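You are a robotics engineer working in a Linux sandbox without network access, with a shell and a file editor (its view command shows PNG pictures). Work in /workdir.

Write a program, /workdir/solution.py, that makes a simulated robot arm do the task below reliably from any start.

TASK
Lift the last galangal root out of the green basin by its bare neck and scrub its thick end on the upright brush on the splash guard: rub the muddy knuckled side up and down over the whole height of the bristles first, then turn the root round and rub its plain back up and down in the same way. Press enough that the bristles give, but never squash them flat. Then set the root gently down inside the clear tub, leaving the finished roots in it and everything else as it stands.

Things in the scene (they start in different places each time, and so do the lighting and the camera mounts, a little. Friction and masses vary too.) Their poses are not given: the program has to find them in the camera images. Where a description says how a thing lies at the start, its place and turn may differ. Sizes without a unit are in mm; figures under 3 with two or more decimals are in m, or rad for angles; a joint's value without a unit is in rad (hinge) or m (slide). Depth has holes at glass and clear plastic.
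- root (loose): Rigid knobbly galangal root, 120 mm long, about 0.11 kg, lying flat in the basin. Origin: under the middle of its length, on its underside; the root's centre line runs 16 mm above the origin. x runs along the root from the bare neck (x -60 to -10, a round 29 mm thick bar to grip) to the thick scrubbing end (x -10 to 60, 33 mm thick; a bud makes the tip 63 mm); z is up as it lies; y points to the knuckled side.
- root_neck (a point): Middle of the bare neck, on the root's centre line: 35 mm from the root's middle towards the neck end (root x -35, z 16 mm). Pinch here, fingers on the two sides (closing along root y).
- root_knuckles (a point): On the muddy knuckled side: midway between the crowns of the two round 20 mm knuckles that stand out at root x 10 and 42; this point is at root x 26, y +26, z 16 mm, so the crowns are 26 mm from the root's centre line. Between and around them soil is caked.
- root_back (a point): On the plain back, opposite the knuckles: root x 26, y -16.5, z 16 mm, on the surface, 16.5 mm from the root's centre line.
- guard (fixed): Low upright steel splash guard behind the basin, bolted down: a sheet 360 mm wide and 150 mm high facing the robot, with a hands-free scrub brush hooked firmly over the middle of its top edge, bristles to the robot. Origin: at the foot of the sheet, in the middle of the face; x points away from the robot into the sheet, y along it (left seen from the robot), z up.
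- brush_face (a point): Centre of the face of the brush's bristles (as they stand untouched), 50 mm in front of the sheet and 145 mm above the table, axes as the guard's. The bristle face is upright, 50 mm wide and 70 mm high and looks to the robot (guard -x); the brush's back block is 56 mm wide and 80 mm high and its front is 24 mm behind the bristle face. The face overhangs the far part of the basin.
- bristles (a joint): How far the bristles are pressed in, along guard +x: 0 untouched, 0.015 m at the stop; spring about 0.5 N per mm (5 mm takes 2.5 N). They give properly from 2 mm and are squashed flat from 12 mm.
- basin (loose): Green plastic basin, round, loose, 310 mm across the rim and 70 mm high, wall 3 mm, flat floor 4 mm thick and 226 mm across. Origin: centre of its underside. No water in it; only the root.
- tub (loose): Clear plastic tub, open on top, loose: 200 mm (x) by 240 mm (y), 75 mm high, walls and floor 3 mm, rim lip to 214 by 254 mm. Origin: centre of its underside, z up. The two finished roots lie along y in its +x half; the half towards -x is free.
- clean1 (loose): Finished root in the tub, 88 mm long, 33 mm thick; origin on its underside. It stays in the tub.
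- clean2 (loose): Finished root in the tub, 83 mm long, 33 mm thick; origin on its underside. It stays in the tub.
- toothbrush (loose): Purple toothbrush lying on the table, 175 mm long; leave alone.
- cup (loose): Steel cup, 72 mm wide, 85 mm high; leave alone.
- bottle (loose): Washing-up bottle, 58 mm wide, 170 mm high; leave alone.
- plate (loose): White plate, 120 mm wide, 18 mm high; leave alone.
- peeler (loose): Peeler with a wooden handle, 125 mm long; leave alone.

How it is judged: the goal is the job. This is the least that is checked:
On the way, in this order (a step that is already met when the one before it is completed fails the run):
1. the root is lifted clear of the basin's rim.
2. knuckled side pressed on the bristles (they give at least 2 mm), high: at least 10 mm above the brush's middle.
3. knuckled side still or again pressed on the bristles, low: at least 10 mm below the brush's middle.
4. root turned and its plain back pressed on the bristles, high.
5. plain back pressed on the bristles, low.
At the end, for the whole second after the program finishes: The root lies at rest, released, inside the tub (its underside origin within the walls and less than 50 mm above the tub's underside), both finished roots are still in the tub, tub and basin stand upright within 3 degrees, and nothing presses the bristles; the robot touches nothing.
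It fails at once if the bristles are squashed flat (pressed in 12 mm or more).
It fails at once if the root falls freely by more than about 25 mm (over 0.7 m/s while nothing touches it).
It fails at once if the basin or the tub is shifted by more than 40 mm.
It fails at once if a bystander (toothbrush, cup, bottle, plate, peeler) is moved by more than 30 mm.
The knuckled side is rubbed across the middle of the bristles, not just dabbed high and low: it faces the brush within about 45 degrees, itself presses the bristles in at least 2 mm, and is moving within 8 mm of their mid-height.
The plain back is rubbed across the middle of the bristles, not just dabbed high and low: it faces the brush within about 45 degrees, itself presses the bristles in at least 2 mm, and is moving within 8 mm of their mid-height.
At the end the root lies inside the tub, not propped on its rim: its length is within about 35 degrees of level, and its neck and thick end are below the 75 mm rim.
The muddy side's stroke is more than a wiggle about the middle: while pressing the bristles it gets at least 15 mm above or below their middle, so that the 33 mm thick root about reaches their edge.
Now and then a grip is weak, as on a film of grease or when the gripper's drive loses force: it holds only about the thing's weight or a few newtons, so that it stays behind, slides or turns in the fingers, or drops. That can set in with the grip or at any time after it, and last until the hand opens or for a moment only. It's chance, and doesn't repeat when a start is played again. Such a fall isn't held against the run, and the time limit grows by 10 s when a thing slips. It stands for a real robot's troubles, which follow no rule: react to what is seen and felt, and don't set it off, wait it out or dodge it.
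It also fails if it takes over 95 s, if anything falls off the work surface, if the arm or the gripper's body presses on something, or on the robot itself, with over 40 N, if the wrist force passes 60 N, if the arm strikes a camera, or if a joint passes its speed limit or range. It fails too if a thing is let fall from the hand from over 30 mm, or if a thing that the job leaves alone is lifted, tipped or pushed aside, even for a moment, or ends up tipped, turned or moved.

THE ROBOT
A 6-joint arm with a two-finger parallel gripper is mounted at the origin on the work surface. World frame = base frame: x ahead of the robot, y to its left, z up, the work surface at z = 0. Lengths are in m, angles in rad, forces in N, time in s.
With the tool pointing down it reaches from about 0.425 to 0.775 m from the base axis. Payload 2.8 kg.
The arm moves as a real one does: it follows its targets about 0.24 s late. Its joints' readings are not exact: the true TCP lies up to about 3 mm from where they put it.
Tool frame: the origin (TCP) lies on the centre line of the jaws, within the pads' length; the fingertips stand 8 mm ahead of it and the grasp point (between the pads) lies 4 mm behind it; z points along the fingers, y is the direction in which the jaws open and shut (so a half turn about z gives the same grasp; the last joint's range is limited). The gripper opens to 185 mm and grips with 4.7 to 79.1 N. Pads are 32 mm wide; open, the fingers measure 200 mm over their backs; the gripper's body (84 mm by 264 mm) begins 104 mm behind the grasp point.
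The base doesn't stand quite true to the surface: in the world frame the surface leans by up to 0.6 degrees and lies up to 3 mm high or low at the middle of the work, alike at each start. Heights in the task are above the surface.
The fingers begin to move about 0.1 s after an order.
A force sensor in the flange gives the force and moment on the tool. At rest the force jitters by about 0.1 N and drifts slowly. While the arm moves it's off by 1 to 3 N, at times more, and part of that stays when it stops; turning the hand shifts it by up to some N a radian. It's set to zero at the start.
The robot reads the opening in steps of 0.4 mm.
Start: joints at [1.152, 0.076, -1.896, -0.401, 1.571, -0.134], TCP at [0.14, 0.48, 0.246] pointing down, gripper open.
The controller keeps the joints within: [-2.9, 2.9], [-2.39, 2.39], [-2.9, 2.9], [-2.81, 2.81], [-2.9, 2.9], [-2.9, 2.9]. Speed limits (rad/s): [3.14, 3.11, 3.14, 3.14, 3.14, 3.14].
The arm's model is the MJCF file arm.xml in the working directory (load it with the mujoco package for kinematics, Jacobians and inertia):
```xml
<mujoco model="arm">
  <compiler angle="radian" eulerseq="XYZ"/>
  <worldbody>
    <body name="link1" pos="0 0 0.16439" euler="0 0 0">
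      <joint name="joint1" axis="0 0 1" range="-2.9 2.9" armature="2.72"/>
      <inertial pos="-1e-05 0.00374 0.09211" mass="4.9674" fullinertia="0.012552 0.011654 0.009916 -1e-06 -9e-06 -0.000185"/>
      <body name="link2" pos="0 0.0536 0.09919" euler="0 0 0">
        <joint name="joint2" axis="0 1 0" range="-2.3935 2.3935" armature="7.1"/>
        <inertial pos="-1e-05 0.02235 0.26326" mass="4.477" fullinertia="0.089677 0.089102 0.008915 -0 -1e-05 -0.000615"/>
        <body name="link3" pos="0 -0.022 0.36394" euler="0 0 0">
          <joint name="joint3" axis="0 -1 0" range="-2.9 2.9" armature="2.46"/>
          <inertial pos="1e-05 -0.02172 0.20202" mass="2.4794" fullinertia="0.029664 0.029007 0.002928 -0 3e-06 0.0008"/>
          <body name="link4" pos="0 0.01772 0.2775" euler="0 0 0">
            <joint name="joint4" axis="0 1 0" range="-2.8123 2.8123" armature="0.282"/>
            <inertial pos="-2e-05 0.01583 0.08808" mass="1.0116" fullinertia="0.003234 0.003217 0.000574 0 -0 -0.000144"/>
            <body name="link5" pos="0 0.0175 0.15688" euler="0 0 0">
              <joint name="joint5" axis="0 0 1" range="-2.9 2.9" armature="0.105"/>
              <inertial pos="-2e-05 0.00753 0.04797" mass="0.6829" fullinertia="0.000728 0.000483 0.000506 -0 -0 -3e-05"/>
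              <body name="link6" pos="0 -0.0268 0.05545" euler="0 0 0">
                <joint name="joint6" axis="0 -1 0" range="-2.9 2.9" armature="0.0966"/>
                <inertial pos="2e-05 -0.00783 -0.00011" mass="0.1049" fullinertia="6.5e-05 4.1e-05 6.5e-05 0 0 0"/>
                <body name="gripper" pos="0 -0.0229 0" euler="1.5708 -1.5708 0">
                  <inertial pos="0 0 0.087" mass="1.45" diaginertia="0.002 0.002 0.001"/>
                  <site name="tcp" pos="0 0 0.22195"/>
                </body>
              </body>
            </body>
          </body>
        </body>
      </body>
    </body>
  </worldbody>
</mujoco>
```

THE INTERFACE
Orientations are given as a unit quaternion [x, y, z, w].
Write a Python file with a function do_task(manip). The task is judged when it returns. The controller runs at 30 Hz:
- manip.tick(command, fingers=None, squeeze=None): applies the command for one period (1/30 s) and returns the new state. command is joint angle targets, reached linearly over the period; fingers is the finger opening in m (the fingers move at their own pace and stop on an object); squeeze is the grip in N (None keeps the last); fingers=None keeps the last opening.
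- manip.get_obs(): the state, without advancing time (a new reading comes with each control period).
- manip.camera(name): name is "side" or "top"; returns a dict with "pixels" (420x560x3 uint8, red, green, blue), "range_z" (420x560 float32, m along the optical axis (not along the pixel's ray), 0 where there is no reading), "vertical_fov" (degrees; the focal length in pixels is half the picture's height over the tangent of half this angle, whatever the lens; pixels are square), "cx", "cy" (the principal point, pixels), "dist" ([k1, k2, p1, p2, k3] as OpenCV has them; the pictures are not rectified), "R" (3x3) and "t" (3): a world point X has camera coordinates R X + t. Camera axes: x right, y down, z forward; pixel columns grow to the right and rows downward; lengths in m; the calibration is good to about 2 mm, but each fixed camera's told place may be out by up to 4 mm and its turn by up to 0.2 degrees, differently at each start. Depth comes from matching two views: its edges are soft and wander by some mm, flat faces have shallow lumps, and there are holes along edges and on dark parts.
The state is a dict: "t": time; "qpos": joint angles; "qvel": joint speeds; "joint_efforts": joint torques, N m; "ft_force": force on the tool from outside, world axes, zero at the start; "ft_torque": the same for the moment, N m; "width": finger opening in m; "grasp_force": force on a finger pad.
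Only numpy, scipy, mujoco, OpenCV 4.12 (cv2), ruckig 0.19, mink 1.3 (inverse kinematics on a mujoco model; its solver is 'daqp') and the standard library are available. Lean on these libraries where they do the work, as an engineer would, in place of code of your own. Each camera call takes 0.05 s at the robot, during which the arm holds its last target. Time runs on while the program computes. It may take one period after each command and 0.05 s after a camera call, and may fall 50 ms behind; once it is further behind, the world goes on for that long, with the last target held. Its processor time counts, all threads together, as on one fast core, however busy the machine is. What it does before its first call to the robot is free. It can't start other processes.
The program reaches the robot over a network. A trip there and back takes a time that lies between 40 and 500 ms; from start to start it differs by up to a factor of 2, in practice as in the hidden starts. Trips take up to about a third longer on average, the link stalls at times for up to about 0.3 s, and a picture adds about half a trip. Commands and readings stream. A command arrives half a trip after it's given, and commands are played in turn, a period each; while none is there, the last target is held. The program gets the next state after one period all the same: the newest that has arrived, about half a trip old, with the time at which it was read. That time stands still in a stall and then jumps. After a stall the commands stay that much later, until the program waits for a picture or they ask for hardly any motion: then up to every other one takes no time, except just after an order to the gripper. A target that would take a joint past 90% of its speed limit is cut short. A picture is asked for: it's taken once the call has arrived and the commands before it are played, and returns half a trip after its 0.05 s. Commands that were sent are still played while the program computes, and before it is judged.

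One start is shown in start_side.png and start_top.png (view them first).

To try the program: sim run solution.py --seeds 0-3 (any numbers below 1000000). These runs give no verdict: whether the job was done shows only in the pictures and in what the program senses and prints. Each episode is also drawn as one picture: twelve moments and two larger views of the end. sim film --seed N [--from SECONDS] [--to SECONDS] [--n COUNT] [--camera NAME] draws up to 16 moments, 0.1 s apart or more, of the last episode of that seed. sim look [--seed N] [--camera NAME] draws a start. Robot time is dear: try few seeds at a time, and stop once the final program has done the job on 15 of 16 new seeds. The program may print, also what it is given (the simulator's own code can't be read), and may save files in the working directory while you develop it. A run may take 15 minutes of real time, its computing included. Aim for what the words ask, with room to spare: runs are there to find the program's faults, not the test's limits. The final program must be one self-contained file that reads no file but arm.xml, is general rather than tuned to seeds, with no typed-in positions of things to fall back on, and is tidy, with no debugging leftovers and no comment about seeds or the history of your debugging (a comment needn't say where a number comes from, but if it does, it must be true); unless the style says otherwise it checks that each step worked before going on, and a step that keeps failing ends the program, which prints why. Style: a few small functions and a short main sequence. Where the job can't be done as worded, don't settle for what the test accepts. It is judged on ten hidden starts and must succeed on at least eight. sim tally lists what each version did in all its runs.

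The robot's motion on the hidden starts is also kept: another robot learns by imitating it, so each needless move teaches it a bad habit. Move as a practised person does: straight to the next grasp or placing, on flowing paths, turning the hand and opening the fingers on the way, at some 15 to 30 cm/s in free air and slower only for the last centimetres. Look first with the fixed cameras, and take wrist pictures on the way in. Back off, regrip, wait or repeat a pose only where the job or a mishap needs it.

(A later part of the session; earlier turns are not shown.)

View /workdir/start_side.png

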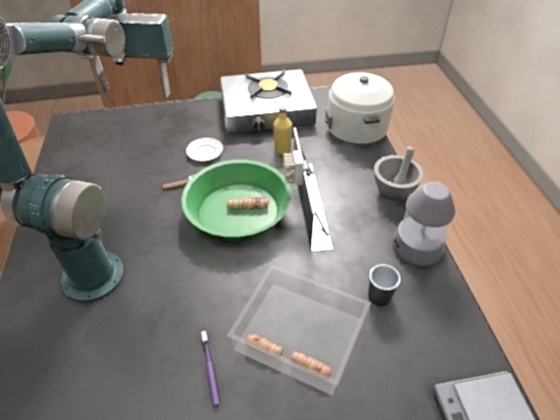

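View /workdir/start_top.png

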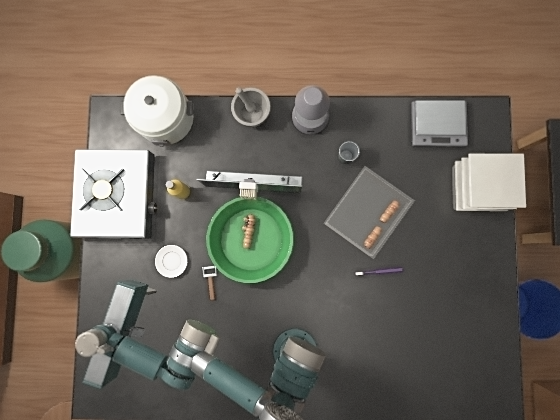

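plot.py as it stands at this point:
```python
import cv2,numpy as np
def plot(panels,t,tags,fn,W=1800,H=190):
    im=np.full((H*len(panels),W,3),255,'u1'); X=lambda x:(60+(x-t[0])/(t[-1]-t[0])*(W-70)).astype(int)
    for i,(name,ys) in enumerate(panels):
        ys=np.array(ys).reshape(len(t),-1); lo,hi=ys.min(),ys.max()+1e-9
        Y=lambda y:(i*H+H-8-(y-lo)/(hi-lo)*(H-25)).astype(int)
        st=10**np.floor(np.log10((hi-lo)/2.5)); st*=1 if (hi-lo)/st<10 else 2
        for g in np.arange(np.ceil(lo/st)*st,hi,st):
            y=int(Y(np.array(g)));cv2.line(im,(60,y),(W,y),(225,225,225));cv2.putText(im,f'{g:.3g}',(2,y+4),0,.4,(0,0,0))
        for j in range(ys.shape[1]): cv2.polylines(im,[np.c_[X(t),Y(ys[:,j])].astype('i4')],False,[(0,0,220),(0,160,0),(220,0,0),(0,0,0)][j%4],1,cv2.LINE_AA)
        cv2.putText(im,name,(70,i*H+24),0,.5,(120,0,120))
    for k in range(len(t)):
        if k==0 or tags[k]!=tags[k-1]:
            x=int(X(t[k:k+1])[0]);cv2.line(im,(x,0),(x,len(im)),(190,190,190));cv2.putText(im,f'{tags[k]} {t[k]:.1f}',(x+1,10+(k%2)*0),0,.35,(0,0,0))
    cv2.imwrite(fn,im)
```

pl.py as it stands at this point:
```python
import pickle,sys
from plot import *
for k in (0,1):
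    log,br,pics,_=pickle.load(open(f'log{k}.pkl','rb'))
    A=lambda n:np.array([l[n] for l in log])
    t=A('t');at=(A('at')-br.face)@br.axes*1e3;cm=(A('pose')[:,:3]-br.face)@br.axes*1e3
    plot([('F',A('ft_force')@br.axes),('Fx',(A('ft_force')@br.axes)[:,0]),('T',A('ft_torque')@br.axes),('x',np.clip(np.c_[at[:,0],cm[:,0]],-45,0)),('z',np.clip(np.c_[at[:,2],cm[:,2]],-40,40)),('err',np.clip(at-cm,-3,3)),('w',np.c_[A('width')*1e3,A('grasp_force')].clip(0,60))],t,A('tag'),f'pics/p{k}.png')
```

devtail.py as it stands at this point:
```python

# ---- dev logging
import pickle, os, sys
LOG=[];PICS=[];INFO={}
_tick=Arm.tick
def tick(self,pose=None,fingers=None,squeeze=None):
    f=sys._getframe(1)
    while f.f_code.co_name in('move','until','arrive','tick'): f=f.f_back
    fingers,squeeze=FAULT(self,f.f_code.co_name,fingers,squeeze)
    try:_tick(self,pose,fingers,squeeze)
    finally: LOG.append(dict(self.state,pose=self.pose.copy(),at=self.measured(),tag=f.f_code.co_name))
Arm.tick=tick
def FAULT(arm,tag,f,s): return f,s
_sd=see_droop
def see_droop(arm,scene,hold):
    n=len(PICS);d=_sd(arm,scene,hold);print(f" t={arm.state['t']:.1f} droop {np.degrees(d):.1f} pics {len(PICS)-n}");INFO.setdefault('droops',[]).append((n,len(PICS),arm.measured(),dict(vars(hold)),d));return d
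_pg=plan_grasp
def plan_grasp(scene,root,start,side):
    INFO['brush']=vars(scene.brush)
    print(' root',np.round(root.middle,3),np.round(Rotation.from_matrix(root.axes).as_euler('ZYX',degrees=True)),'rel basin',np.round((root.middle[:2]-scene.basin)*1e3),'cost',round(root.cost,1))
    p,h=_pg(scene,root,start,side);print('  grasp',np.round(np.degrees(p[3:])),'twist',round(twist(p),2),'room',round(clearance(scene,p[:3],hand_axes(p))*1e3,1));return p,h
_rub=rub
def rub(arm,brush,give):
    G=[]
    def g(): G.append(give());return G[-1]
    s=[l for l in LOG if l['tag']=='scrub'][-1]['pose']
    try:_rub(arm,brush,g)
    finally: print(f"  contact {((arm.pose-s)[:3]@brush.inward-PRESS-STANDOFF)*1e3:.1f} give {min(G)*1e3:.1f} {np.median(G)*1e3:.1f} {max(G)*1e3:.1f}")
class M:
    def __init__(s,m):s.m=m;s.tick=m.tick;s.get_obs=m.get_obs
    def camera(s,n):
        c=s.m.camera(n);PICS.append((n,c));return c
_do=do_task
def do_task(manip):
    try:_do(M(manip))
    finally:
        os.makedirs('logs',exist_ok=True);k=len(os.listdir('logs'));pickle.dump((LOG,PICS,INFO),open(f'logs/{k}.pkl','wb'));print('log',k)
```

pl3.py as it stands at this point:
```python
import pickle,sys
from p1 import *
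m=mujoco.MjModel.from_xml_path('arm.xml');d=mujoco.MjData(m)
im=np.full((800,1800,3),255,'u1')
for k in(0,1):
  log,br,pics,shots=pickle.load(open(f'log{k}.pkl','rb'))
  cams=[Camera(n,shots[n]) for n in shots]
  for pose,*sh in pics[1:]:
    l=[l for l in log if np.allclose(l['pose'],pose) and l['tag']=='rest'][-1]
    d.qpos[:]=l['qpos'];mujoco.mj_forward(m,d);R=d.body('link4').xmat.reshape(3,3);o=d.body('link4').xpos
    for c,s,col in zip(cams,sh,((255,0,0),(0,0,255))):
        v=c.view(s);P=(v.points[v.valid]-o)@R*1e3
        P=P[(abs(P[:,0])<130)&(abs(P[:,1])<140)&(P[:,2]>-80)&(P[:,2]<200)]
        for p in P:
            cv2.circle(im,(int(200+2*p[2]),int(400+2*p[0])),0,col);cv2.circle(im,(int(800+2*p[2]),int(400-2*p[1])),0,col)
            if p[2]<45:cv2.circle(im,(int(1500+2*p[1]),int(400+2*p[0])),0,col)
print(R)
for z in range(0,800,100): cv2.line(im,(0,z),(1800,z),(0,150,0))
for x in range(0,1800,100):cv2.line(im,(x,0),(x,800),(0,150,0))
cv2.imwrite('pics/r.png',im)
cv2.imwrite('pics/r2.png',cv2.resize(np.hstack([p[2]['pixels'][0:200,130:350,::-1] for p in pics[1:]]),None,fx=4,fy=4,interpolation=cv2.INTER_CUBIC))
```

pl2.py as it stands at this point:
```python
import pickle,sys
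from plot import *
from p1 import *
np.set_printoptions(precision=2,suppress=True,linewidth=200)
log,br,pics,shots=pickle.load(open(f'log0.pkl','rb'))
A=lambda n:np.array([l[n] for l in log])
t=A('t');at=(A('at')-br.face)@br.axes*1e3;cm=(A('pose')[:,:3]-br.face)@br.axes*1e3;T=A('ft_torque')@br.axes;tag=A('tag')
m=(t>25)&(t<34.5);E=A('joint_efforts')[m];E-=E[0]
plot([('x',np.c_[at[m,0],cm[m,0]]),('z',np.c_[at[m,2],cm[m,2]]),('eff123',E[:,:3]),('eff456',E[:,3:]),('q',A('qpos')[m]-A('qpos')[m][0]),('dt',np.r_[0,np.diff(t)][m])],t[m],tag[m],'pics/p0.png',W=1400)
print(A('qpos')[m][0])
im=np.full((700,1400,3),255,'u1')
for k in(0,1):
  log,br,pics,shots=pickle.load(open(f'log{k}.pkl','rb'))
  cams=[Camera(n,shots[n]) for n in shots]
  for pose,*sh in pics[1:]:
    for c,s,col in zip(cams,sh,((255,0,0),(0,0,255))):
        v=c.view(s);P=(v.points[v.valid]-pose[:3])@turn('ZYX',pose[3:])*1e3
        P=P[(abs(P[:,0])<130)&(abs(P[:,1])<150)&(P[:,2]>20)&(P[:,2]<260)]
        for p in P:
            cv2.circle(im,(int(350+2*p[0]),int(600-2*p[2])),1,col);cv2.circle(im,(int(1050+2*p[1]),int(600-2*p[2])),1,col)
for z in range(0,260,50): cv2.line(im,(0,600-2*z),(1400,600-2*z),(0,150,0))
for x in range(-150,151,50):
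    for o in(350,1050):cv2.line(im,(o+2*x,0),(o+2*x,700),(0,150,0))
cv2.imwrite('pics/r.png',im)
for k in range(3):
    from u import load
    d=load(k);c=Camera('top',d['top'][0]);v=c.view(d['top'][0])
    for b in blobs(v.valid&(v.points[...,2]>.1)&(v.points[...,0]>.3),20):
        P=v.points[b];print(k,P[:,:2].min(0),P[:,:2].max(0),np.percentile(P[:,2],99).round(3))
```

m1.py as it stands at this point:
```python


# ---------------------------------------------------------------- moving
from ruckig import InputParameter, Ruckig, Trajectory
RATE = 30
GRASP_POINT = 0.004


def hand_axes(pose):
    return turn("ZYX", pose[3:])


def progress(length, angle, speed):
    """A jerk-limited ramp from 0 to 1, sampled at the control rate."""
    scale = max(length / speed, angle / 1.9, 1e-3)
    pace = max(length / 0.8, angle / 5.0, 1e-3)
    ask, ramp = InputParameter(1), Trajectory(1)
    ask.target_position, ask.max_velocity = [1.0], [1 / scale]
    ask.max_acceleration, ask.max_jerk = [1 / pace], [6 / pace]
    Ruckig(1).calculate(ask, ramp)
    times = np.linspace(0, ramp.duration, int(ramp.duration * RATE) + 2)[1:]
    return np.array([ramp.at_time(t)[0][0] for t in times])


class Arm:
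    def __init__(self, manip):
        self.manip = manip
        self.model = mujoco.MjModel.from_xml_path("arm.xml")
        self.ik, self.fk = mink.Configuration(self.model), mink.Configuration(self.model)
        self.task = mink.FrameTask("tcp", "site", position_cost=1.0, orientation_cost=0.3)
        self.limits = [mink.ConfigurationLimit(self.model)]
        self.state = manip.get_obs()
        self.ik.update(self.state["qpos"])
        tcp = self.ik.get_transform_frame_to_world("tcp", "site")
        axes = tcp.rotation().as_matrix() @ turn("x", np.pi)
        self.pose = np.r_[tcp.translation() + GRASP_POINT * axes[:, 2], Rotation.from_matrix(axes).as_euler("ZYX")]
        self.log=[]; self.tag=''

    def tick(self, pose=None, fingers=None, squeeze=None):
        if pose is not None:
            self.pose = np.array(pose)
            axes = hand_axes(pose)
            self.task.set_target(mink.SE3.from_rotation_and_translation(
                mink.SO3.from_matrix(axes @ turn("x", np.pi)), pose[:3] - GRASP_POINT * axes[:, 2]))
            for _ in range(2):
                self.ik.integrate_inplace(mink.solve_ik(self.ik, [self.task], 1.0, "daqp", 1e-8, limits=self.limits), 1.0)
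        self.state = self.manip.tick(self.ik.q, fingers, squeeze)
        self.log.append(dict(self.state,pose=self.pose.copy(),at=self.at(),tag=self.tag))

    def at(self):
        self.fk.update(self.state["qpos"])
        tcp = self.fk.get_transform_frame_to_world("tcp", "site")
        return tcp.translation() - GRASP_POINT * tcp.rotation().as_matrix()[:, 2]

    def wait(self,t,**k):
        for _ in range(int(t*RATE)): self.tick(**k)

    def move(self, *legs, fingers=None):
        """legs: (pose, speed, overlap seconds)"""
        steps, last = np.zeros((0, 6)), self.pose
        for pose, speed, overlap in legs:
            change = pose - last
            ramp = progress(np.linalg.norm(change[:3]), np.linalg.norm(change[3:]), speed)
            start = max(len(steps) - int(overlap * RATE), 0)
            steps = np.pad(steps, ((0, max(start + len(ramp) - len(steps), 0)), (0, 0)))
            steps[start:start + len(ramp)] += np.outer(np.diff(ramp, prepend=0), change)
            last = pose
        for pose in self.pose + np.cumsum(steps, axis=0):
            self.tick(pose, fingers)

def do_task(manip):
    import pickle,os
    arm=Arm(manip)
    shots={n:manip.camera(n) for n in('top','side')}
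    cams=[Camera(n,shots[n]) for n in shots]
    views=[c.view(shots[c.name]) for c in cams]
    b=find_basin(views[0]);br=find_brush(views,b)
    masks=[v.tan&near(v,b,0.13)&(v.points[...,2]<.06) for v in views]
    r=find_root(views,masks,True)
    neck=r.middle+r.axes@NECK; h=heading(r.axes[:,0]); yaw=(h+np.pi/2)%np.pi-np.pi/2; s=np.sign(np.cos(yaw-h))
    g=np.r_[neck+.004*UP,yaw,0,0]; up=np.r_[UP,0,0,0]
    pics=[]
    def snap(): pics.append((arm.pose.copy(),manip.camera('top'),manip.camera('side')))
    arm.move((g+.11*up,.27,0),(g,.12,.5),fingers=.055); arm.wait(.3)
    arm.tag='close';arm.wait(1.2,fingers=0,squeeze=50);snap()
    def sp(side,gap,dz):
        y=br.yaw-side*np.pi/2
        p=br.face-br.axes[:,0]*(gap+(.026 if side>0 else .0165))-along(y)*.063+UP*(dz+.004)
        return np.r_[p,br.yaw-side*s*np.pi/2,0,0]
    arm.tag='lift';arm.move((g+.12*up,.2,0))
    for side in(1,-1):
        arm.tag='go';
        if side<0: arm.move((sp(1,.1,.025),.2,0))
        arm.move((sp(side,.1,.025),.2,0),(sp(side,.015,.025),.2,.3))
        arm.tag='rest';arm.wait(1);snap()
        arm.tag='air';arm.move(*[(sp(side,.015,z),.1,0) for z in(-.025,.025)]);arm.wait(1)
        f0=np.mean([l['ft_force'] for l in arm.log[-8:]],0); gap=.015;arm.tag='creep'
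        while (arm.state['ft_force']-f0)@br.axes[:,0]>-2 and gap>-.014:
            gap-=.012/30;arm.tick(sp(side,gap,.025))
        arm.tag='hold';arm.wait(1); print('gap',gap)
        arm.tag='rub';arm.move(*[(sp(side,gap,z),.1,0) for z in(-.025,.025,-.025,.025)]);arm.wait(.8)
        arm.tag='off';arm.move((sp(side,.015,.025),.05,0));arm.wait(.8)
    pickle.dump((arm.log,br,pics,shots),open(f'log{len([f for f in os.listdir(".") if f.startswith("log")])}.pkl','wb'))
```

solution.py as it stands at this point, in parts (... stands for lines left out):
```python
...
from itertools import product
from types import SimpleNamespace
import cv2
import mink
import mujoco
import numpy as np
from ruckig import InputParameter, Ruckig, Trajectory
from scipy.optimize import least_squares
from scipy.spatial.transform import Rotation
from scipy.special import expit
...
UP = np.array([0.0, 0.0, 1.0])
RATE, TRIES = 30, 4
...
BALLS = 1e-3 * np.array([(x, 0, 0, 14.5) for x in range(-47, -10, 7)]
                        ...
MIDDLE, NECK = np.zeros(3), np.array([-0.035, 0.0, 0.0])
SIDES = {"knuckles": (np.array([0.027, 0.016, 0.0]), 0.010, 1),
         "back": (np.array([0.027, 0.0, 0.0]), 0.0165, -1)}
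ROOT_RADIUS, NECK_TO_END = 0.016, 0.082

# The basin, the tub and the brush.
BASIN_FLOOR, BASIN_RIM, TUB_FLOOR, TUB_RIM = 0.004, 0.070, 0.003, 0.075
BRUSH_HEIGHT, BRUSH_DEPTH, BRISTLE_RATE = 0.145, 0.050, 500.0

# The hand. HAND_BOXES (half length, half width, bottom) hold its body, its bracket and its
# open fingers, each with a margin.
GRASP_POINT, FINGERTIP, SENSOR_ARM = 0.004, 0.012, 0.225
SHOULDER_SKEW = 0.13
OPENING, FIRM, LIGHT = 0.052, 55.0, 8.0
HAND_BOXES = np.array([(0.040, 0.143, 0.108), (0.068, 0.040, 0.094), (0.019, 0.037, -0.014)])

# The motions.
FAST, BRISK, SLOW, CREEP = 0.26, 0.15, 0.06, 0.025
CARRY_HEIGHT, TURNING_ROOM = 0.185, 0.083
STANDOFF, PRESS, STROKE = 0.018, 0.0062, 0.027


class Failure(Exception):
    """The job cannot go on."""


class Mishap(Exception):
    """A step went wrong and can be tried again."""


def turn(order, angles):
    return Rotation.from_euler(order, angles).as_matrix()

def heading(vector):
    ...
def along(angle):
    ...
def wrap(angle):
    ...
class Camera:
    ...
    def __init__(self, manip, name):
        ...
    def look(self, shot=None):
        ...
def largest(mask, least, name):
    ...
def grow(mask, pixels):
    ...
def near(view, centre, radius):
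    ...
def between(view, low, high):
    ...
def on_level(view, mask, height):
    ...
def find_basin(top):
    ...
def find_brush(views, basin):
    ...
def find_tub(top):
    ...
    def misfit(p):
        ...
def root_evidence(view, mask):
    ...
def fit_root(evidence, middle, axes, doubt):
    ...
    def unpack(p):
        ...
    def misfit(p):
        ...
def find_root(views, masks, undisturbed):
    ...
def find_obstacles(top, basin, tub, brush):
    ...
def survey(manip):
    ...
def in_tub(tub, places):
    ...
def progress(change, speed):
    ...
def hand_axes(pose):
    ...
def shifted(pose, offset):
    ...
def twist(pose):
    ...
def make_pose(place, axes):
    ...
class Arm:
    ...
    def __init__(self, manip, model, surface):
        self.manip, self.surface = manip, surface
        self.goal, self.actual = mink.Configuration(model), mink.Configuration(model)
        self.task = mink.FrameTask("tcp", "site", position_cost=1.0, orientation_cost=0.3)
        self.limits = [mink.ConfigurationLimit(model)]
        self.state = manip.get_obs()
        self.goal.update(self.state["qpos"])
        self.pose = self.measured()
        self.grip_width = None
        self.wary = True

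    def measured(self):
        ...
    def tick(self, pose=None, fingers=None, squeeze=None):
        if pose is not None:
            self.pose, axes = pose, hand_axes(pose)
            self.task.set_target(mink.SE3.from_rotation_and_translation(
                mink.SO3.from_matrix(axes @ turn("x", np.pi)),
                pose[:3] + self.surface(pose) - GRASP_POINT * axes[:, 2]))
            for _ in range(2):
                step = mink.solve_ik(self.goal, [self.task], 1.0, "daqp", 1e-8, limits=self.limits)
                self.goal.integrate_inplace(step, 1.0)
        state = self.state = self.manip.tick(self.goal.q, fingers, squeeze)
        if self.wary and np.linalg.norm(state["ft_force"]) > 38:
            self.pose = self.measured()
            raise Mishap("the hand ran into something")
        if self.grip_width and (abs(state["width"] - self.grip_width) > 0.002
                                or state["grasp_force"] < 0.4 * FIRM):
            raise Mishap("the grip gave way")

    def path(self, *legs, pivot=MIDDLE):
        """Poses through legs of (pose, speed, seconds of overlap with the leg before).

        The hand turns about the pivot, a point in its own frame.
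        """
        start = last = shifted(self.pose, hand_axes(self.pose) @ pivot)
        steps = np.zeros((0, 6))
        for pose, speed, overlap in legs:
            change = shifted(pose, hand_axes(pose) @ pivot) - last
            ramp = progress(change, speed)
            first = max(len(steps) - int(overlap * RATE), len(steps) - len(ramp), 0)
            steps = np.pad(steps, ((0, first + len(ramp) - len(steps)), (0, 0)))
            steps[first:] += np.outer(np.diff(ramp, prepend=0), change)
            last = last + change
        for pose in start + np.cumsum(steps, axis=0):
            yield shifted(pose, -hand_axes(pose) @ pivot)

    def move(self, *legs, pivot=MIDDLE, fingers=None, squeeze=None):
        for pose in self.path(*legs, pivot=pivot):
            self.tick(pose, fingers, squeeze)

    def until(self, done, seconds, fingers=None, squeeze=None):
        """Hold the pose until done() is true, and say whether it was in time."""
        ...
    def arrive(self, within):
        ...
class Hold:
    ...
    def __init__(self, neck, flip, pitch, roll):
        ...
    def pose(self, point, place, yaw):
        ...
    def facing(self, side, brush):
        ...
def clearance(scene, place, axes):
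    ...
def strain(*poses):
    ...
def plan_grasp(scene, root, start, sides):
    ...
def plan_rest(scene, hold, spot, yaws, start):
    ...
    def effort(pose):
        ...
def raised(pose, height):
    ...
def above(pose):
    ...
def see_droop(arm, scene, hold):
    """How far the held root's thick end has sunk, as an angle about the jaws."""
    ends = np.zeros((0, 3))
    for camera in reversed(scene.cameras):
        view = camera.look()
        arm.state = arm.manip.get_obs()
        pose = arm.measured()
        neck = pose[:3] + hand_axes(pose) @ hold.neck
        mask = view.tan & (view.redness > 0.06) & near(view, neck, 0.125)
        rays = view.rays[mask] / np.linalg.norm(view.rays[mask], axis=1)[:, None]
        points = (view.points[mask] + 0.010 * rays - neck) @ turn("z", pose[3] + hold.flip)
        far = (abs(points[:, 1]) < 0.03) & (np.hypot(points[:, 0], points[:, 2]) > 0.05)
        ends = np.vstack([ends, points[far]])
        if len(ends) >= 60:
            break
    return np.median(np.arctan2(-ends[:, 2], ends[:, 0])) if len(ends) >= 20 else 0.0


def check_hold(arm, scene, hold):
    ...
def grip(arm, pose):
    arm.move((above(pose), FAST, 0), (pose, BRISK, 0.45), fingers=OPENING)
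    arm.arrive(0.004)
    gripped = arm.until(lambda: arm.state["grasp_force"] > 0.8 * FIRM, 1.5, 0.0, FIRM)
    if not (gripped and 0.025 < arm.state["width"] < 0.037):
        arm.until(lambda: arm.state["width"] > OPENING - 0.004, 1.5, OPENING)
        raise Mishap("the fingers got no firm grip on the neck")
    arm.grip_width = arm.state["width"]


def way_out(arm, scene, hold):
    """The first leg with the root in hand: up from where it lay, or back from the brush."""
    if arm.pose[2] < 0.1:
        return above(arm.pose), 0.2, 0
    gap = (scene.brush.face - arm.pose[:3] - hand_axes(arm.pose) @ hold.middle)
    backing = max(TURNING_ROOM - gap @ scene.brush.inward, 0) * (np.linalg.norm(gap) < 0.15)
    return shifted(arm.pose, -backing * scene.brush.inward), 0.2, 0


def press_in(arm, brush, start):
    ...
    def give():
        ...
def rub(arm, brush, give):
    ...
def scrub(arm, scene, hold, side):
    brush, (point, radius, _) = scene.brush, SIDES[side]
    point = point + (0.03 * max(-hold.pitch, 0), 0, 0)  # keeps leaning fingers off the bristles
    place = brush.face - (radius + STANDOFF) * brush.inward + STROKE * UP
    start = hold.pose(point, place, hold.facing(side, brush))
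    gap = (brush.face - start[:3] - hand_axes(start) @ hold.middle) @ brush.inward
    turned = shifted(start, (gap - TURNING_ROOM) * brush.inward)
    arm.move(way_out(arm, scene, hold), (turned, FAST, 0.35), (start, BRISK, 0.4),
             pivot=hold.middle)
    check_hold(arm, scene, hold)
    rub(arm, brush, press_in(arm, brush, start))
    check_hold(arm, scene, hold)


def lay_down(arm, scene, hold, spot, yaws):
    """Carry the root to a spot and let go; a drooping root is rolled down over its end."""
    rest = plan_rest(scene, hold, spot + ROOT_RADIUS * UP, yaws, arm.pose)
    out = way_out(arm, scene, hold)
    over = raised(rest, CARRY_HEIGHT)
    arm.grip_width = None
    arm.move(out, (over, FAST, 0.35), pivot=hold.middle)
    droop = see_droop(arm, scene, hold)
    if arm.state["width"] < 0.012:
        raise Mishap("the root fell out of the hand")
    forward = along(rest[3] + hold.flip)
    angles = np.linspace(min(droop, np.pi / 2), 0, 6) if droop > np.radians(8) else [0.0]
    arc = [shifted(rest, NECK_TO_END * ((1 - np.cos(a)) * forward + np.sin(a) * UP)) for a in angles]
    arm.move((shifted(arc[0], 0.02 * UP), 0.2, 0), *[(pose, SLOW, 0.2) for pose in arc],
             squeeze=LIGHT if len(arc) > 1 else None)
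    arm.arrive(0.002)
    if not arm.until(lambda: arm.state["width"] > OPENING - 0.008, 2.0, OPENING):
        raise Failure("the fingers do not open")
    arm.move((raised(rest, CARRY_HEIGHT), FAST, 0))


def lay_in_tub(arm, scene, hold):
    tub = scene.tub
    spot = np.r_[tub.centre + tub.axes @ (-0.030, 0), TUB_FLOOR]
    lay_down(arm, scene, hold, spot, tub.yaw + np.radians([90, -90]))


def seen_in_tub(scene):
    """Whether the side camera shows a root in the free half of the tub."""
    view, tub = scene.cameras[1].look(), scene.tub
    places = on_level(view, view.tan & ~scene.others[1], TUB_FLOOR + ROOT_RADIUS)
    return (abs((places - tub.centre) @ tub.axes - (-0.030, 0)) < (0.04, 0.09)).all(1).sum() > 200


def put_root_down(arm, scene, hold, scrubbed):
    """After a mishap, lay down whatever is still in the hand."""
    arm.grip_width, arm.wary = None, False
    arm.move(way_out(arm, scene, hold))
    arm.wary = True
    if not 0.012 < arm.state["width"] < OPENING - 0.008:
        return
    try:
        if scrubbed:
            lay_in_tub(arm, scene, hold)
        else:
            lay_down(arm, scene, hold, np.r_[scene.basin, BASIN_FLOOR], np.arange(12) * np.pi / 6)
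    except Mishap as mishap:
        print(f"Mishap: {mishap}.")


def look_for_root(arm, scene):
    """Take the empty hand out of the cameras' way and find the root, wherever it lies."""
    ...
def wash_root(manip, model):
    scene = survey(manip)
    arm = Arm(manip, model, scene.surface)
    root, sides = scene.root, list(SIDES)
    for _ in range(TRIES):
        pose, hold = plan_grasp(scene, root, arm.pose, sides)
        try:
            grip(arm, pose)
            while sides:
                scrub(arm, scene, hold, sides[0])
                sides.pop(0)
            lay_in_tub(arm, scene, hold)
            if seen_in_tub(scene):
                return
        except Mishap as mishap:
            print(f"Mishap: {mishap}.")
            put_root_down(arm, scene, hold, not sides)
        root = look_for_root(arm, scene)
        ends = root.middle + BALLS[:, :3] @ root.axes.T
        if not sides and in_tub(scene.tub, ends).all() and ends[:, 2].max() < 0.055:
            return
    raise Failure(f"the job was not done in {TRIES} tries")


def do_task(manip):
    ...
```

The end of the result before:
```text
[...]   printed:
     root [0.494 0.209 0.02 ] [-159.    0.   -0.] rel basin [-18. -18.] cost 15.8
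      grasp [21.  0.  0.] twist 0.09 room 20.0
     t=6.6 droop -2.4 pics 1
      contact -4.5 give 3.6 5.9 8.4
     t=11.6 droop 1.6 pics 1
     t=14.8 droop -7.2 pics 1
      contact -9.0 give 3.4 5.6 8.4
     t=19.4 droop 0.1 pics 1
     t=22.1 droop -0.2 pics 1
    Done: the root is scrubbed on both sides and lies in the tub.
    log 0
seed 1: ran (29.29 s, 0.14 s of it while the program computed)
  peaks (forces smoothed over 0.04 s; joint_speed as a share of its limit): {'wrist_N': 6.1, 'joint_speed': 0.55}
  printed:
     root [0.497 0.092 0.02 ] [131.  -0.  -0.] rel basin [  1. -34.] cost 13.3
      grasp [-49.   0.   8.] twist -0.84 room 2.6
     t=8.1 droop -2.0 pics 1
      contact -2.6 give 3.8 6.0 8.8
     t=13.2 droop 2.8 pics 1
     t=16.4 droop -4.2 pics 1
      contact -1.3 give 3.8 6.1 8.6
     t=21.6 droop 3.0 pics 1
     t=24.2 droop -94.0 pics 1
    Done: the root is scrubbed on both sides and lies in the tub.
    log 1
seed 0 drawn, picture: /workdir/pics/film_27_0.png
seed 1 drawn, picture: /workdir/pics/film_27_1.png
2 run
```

```bash
cd /workdir; cat > sd.py <<'E'
import pickle,sys
from solution import *
rows=[]
for k in sys.argv[1:]:
    LOG,PICS,INFO=pickle.load(open(f'logs/{k}.pkl','rb'))
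    class F:
        def camera(s,n): return [c for m,c in PICS if m==n][0]
    cams={n:Camera(F(),n) for n in('top','side')};row=[]
    for a,b,pose,h,d in INFO['droops']:
        for n,c in PICS[a:b]:
            v=cams[n].look(c);neck=pose[:3]+hand_axes(pose)@h['neck']
            m=v.tan&(v.redness>.06)&near(v,neck,.125)
            r=v.rays/np.linalg.norm(v.rays,axis=2)[...,None];e=neck-v.eye
            y,x=np.unravel_index((r@e).argmax(),m.shape);y=np.clip(y,55,365)
            im=c['pixels'][...,::-1].copy();im2=im.copy();im2[m]=(255,0,255)
            t=cv2.resize(np.vstack([i[y-55:y+55,x-45:x+45] for i in(im,im2)]),None,fx=2,fy=2);cv2.putText(t,f'{np.degrees(d):.0f}',(3,15),0,.6,(0,255,255),2);row.append(t)
    row=row[:10];rows.append(np.hstack(row+[0*row[0]]*(10-len(row))))
cv2.imwrite('pics/r.png',np.vstack(rows))
E
cat > pl.py <<'E'
import pickle,sys
from plot import *
log,_,I=pickle.load(open(f'logs/{sys.argv[1]}.pkl','rb'));b=I['brush'];ax=np.c_[b['inward'],b['across'],(0,0,1)]
lo,hi=map(float,sys.argv[2:4]) if len(sys.argv)>2 else (0,99)
log=[l for l in log if lo<=l['t']<=hi]
A=lambda n:np.array([l[n] for l in log])
t=A('t');at=(A('at')[:,:3]-b['face'])@ax*1e3;cm=(A('pose')[:,:3]-b['face'])@ax*1e3
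plot([('F',A('ft_force')@ax),('T',A('ft_torque')@ax),('x',np.c_[at[:,0],cm[:,0]]),('z',np.c_[at[:,2],cm[:,2]]+145),('speed',np.r_[0,np.linalg.norm(np.diff(cm,axis=0),axis=1)*30]),('w',np.c_[A('width')*1e3,A('grasp_force')].clip(0,60))],t,A('tag'),f'pics/p0.png')
E
python sd.py 0 1; python pl.py 1
```

View /workdir/pics/r.png

View /workdir/pics/p0.png

View /workdir/pics/film_27_1.png

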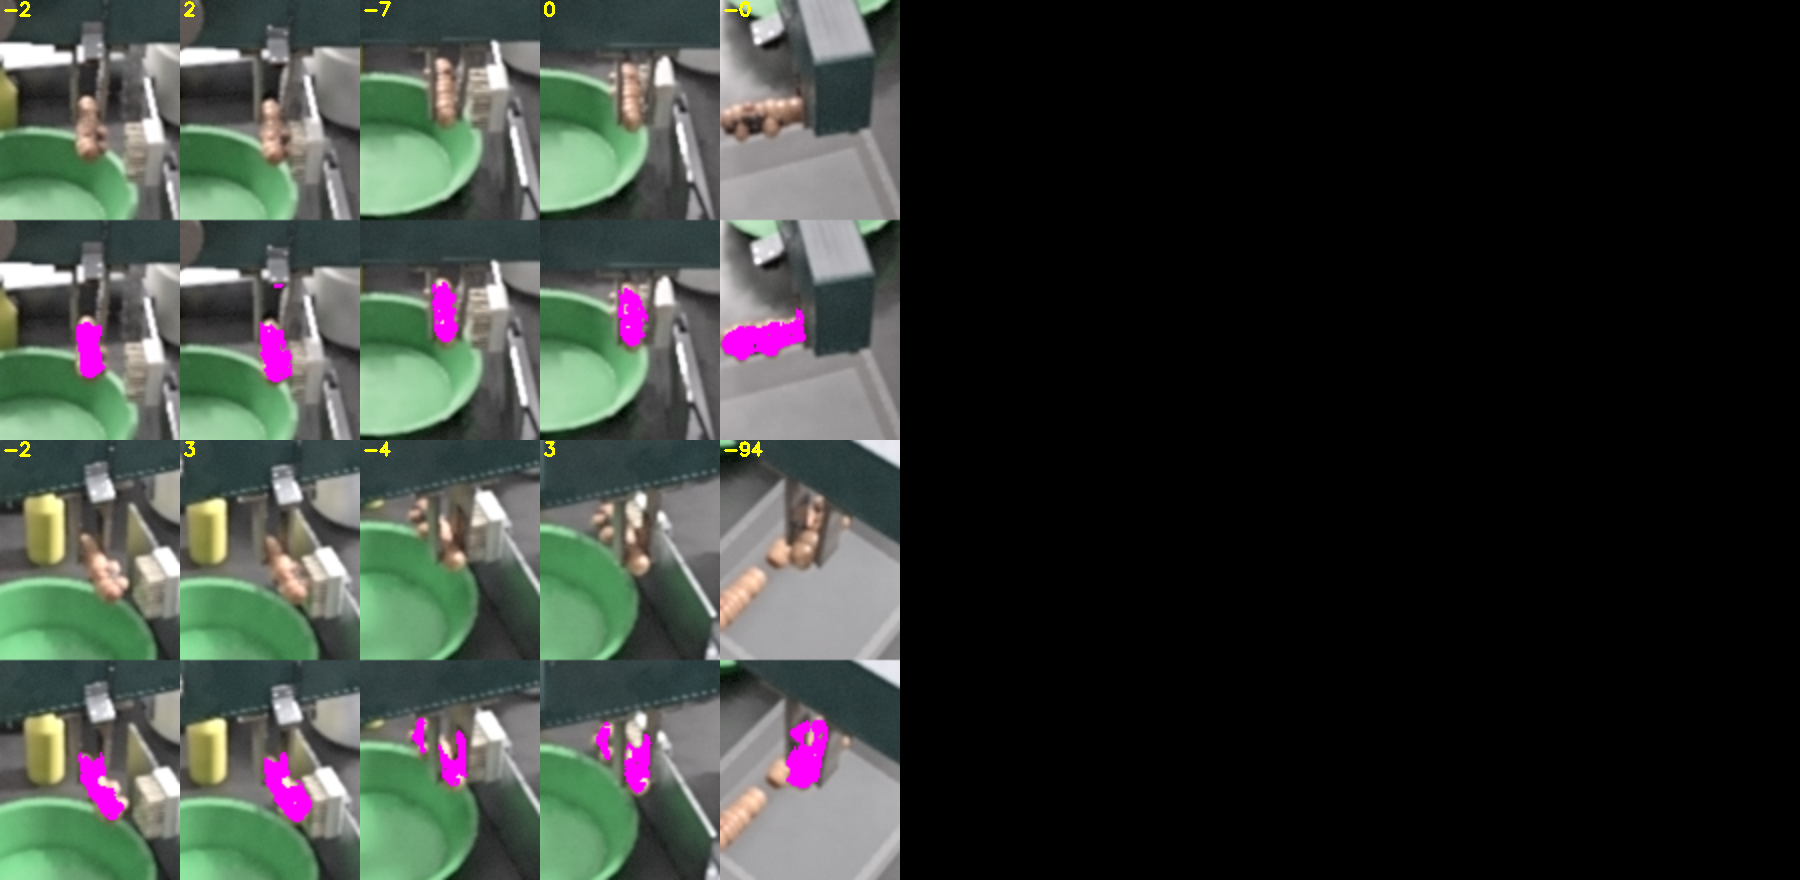

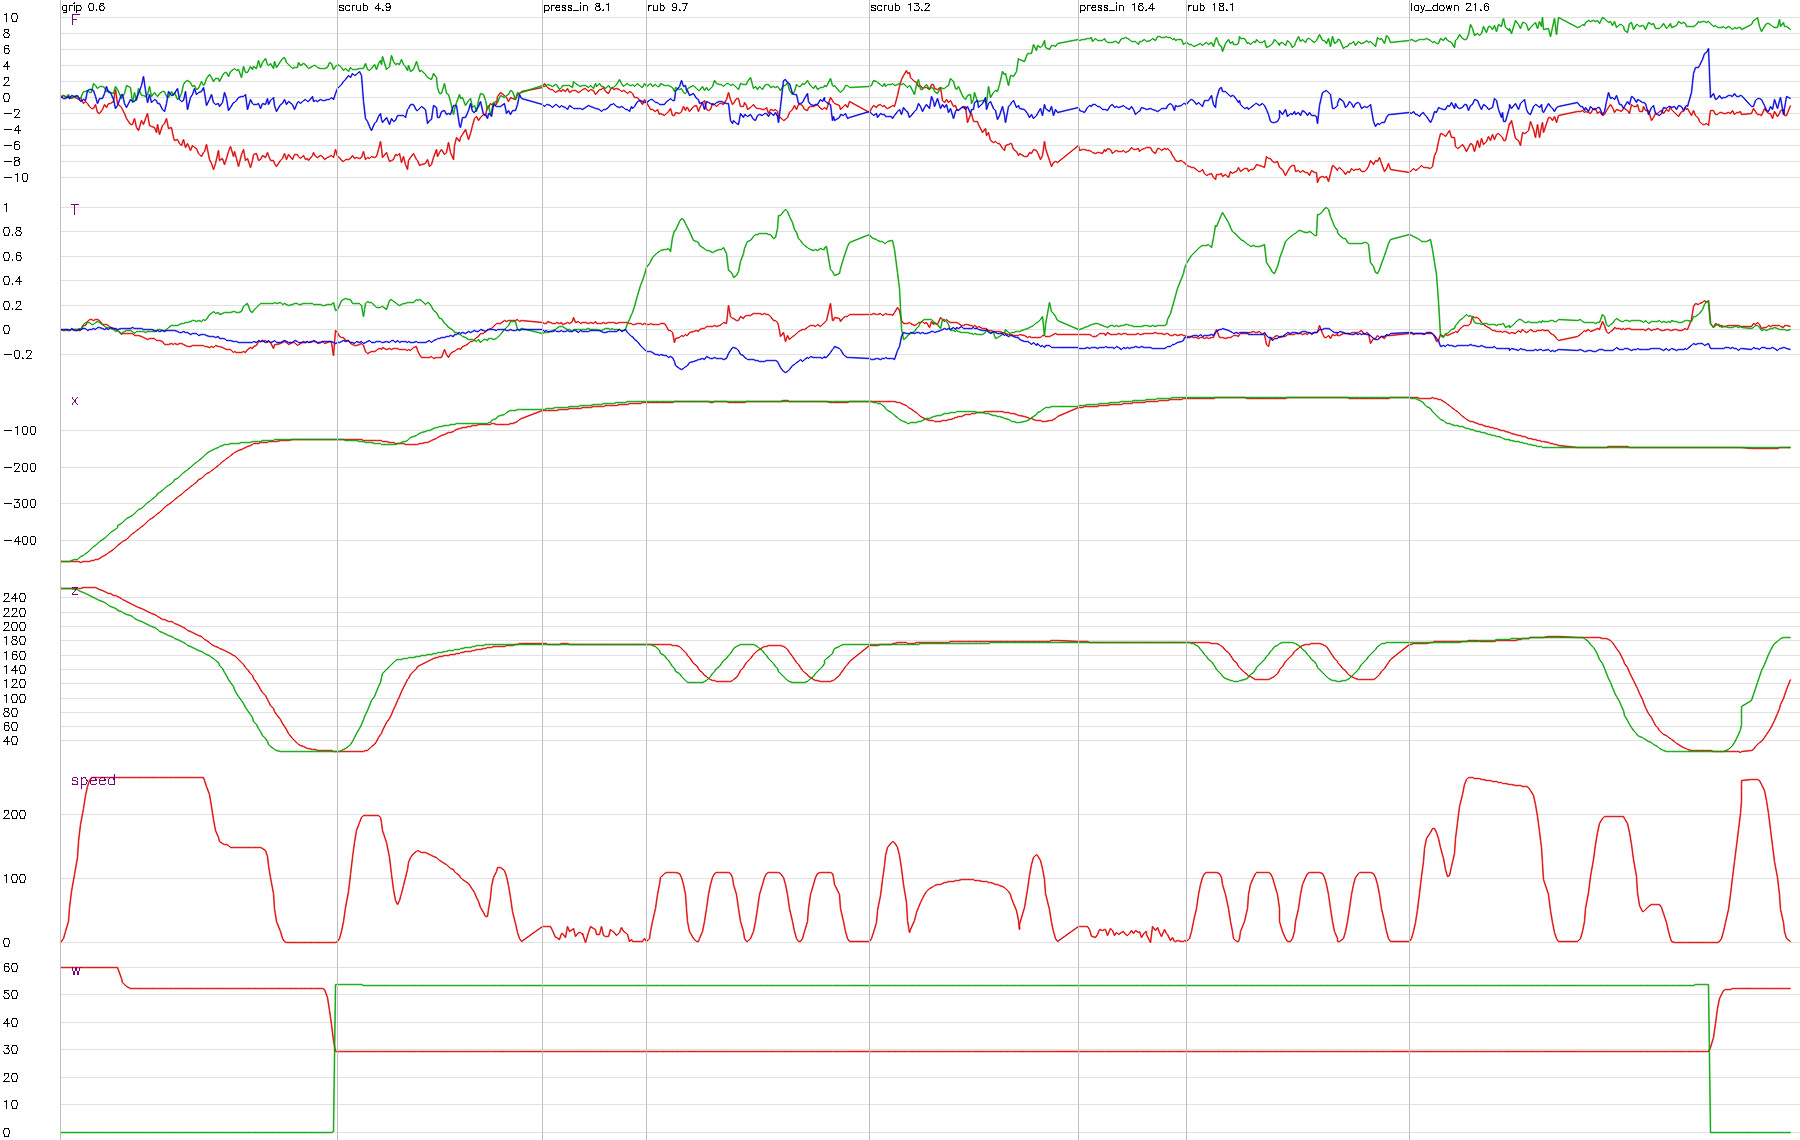

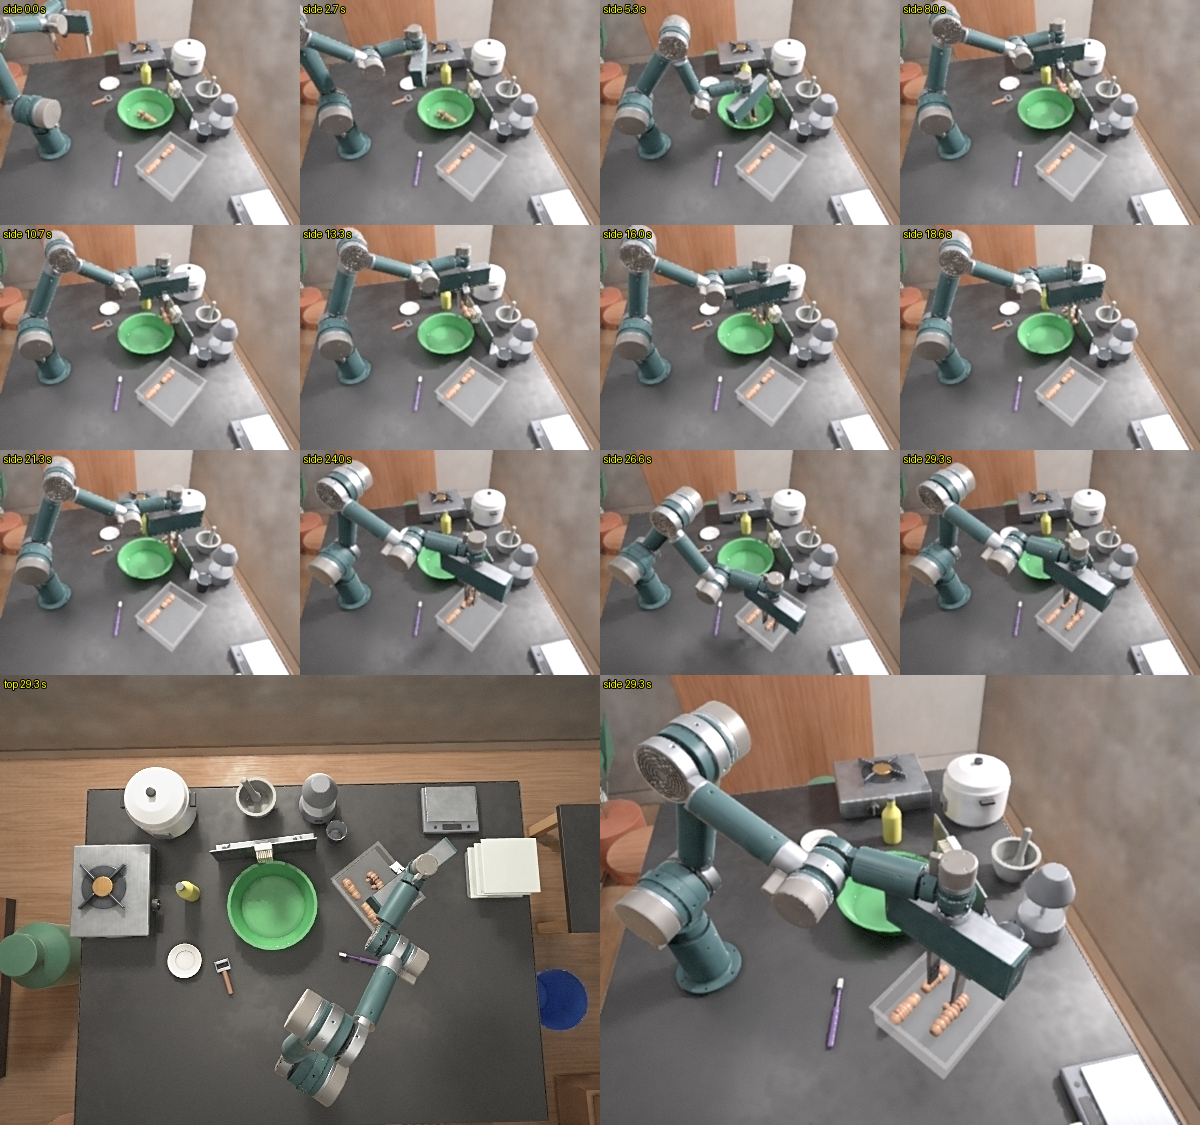

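```bash
cd /workdir; python - <<'E'
s=open('solution.py').read()
def R(a,b):
    global s
    assert s.count(a)==1,a
    s=s.replace(a,b)
R("class Mishap(Exception)","class Mishap(Failure)")
R("0.052, 55.0, 8.0","0.052, 55.0, 10.0")
R("OPENING, FIRM, LIGHT = 0.052,","OPENING, EMPTY, FIRM, LIGHT = 0.052, 0.012,")
R("""        self.grip_width = None
        self.wary = True
""","""        self.grip_holds = None
        self.wary = True
""")
R("""        if self.grip_width and (abs(state["width"] - self.grip_width) > 0.002
                                or state["grasp_force"] < 0.4 * FIRM):""","""        if self.grip_holds and not self.grip_holds(state):""")
R("""        points = (view.points[mask] + 0.010 * rays - neck) @ turn("z", pose[3] + hold.flip)
        far = (abs(points[:, 1]) < 0.03) & (np.hypot(points[:, 0], points[:, 2]) > 0.05)
        ends = np.vstack([ends, points[far]])
""","""        points = view.points[mask] + 0.010 * rays - neck
        x, y, z = (points @ hand_axes(pose)).T
        mirrored_in_fingers = (abs(x) < 0.04) & (z > 0)
        thick_end = (abs(y) < 0.03) & (np.hypot(x, z) > 0.05) & ~mirrored_in_fingers
        ends = np.vstack([ends, points[thick_end] @ turn("z", pose[3] + hold.flip)])
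""")
a=s.index("    gripped = arm.until");b=s.index("def way_out")
s=s[:a]+'''    for _ in range(2):
        firm = arm.until(lambda: arm.state["grasp_force"] > 0.8 * FIRM, 1.5, 0.0, FIRM)
        width = arm.state["width"]
        on_neck = 0.025 < width < 0.037
        if firm and on_neck:
            arm.grip_holds = lambda state: (abs(state["width"] - width) < 0.002
                                            and state["grasp_force"] > 0.4 * FIRM)
            return
        release(arm)
        if not on_neck:
            break
    raise Mishap("the fingers got no firm grip on the neck")


def release(arm):
    arm.grip_holds = None
    if not arm.until(lambda: arm.state["width"] > OPENING - 0.008, 2.0, OPENING):
        raise Failure("the fingers do not open")


'''+s[b:]
R("    arm.grip_width = None\n","    arm.grip_holds = lambda state: state[\"width\"] > EMPTY\n")
R("""    if arm.state["width"] < 0.012:
        raise Mishap("the root fell out of the hand")
""","")
R("""    arm.move((shifted(arc[0], 0.02 * UP), 0.2, 0), *[(pose, SLOW, 0.2) for pose in arc],
             squeeze=LIGHT if len(arc) > 1 else None)
    arm.arrive(0.002)
    if not arm.until(lambda: arm.state["width"] > OPENING - 0.008, 2.0, OPENING):
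        raise Failure("the fingers do not open")
""","""    for pose in arm.path((shifted(arc[0], 0.02 * UP), 0.2, 0), *[(p, SLOW, 0.3) for p in arc]):
        arm.tick(pose, squeeze=LIGHT if pose[2] < arc[0][2] + 0.04 else None)
    arm.arrive(0.002)
    release(arm)
""")
R("def move(self, *legs, pivot=MIDDLE, fingers=None, squeeze=None):","def move(self, *legs, pivot=MIDDLE, fingers=None):")
R("            self.tick(pose, fingers, squeeze)\n\n    def until","            self.tick(pose, fingers)\n\n    def until")
R("arm.grip_width, arm.wary = None, False","arm.grip_holds, arm.wary = None, False")
R("not 0.012 < arm.state","not EMPTY < arm.state")
R("""        print(f"Mishap: {mishap}.")


def look""","""        print(f"Mishap: {mishap}.")
        put_root_down(arm, scene, hold, scrubbed)


def look""")
R("""    except Mishap as mishap:
        print(f"Mishap: {mishap}.")
        put_root_down(arm, scene, hold, scrubbed)
""","""    except Mishap:
        if arm.state["width"] > EMPTY:
            raise
        arm.grip_holds = None
""")
R("""    return (abs((places - tub.centre) @ tub.axes - (-0.030, 0)) < (0.04, 0.09)).all(1).sum() > 200""",
"""    lying = (abs((places - tub.centre) @ tub.axes - TUB_SPOT) < (0.04, 0.1)).all(1)
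    propped = view.tan & near(view, tub.centre, 0.16) & between(view, 0.06, 0.12)
    return lying.sum() > 200 and propped.sum() < 40""")
R("tub.axes @ (-0.030, 0)","tub.axes @ TUB_SPOT")
R("BRUSH_HEIGHT, BRUSH_DEPTH, B","TUB_SPOT = (-0.030, 0.0)\nBRUSH_HEIGHT, BRUSH_DEPTH, B")
R("(turned, FAST, 0.35), (start, BRISK, 0.4)","(turned, FAST, 0.42), (start, BRISK, 0.47)")
open('solution.py','w').write(s)
E
cat > fault_drop.py <<'E'
C={}
def FAULT(arm,tag,f,s):
    n=C[tag]=C.get(tag,0)+1
    if tag==WHERE and n==WHEN: C['go']=0
    if 'go' in C:
        C['go']+=1
        if C['go']==1: print('  inject drop',arm.state['t']); return .04,s
        if C['go']==8: return 0.,s
    return f,s
E
(cat solution.py devtail.py fault_drop.py; echo "WHERE,WHEN='rub',30") > dev.py; sim run dev.py --seeds 2-3;(cat solution.py devtail.py fault_drop.py; echo "WHERE,WHEN='rub',160") > dev.py; sim run dev.py --seeds 8
```

```text
seed 2: ran (24.27 s, 0.46 s of it while the program computed)
  peaks (forces smoothed over 0.04 s; joint_speed as a share of its limit): {'wrist_N': 43.7, 'joint_speed': 0.5}
  printed:
     root [0.514 0.058 0.02 ] [-64.   0.  -0.] rel basin [-15.  -2.] cost 17.3
      grasp [-64.   0.   0.] twist -1.16 room 20.0
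     t=6.6 droop -3.7 pics 1
      inject drop 9.2583
      contact -2.9 give 4.3 5.7 8.0
    Mishap: the grip gave way.
     root [0.592 0.073 0.024] [ 102.   -3. -149.] rel basin [63. 13.] cost 24.4
      grasp [-82.  34.  15.] twist -1.37 room -2.4
    Mishap: the grip gave way.
     t=20.9 droop 26.3 pics 2
    Stopped: the hand ran into something.
    log 2
seed 3: ran (54.77 s, 0.34 s of it while the program computed)
  peaks (forces smoothed over 0.04 s; joint_speed as a share of its limit): {'wrist_N': 9.9, 'joint_speed': 0.67}
  printed:
     root [0.47  0.036 0.02 ] [26. -0. -1.] rel basin [-5.  6.] cost 19.6
      grasp [26.  0.  0.] twist 0.54 room 20.0
     t=7.3 droop -2.5 pics 1
    Mishap: the grip gave way.
     t=9.6 droop 11.5 pics 1
     root [0.479 0.029 0.02 ] [-60.  -0. -14.] rel basin [ 3. -1.] cost 16.6
      grasp [-60.   0.   0.] twist -1.05 room 20.0
     t=21.3 droop -3.4 pics 1
      inject drop 24.0167
      contact -1.2 give 4.6 5.8 8.2
    Mishap: the grip gave way.
     root [0.514 0.045 0.02 ] [-64.   2. 173.] rel basin [38. 15.] cost 14.6
      grasp [-64.   0.   0.] twist -1.13 room 15.3
     t=33.7 droop -0.3 pics 2
      contact -2.0 give 3.6 6.0 8.8
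     t=39.1 droop 3.3 pics 2
     t=42.1 droop -3.7 pics 1
      contact -1.7 give 3.6 5.9 9.1
     t=47.2 droop 3.9 pics 1
     t=49.9 droop -3.2 pics 1
    Done: the root is scrubbed on both sides and lies in the tub.
    log 3
seed 2 drawn, picture: /workdir/pics/film_29_2.png
seed 3 drawn, picture: /workdir/pics/film_29_3.png
2 run
seed 8: ran (46.4 s, 0.21 s of it while the program computed)
  peaks (forces smoothed over 0.04 s; joint_speed as a share of its limit): {'wrist_N': 4.12, 'joint_speed': 0.56}
  printed:
     root [0.444 0.156 0.02 ] [135.  -0.   0.] rel basin [-49. -28.] cost 15.1
      grasp [-45.   0.   0.] twist -0.92 room 10.9
     t=7.7 droop -3.2 pics 1
      contact 1.9 give 3.5 5.8 8.7
     t=13.4 droop 2.9 pics 1
     t=16.8 droop -3.0 pics 2
      inject drop 20.525
      contact -3.1 give 3.7 6.3 8.1
    Mishap: the grip gave way.
     root [0.52  0.164 0.019] [  90.    2. -171.] rel basin [ 27. -19.] cost 11.6
      grasp [-90.   5.   0.] twist -1.68 room 4.7
     t=32.4 droop -3.9 pics 1
      contact -0.9 give 3.7 5.9 8.7
     t=37.8 droop 1.8 pics 1
     t=41.4 droop -2.2 pics 1
    Done: the root is scrubbed on both sides and lies in the tub.
    log 4
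seed 8 drawn, picture: /workdir/pics/film_30_8.png
1 run
```

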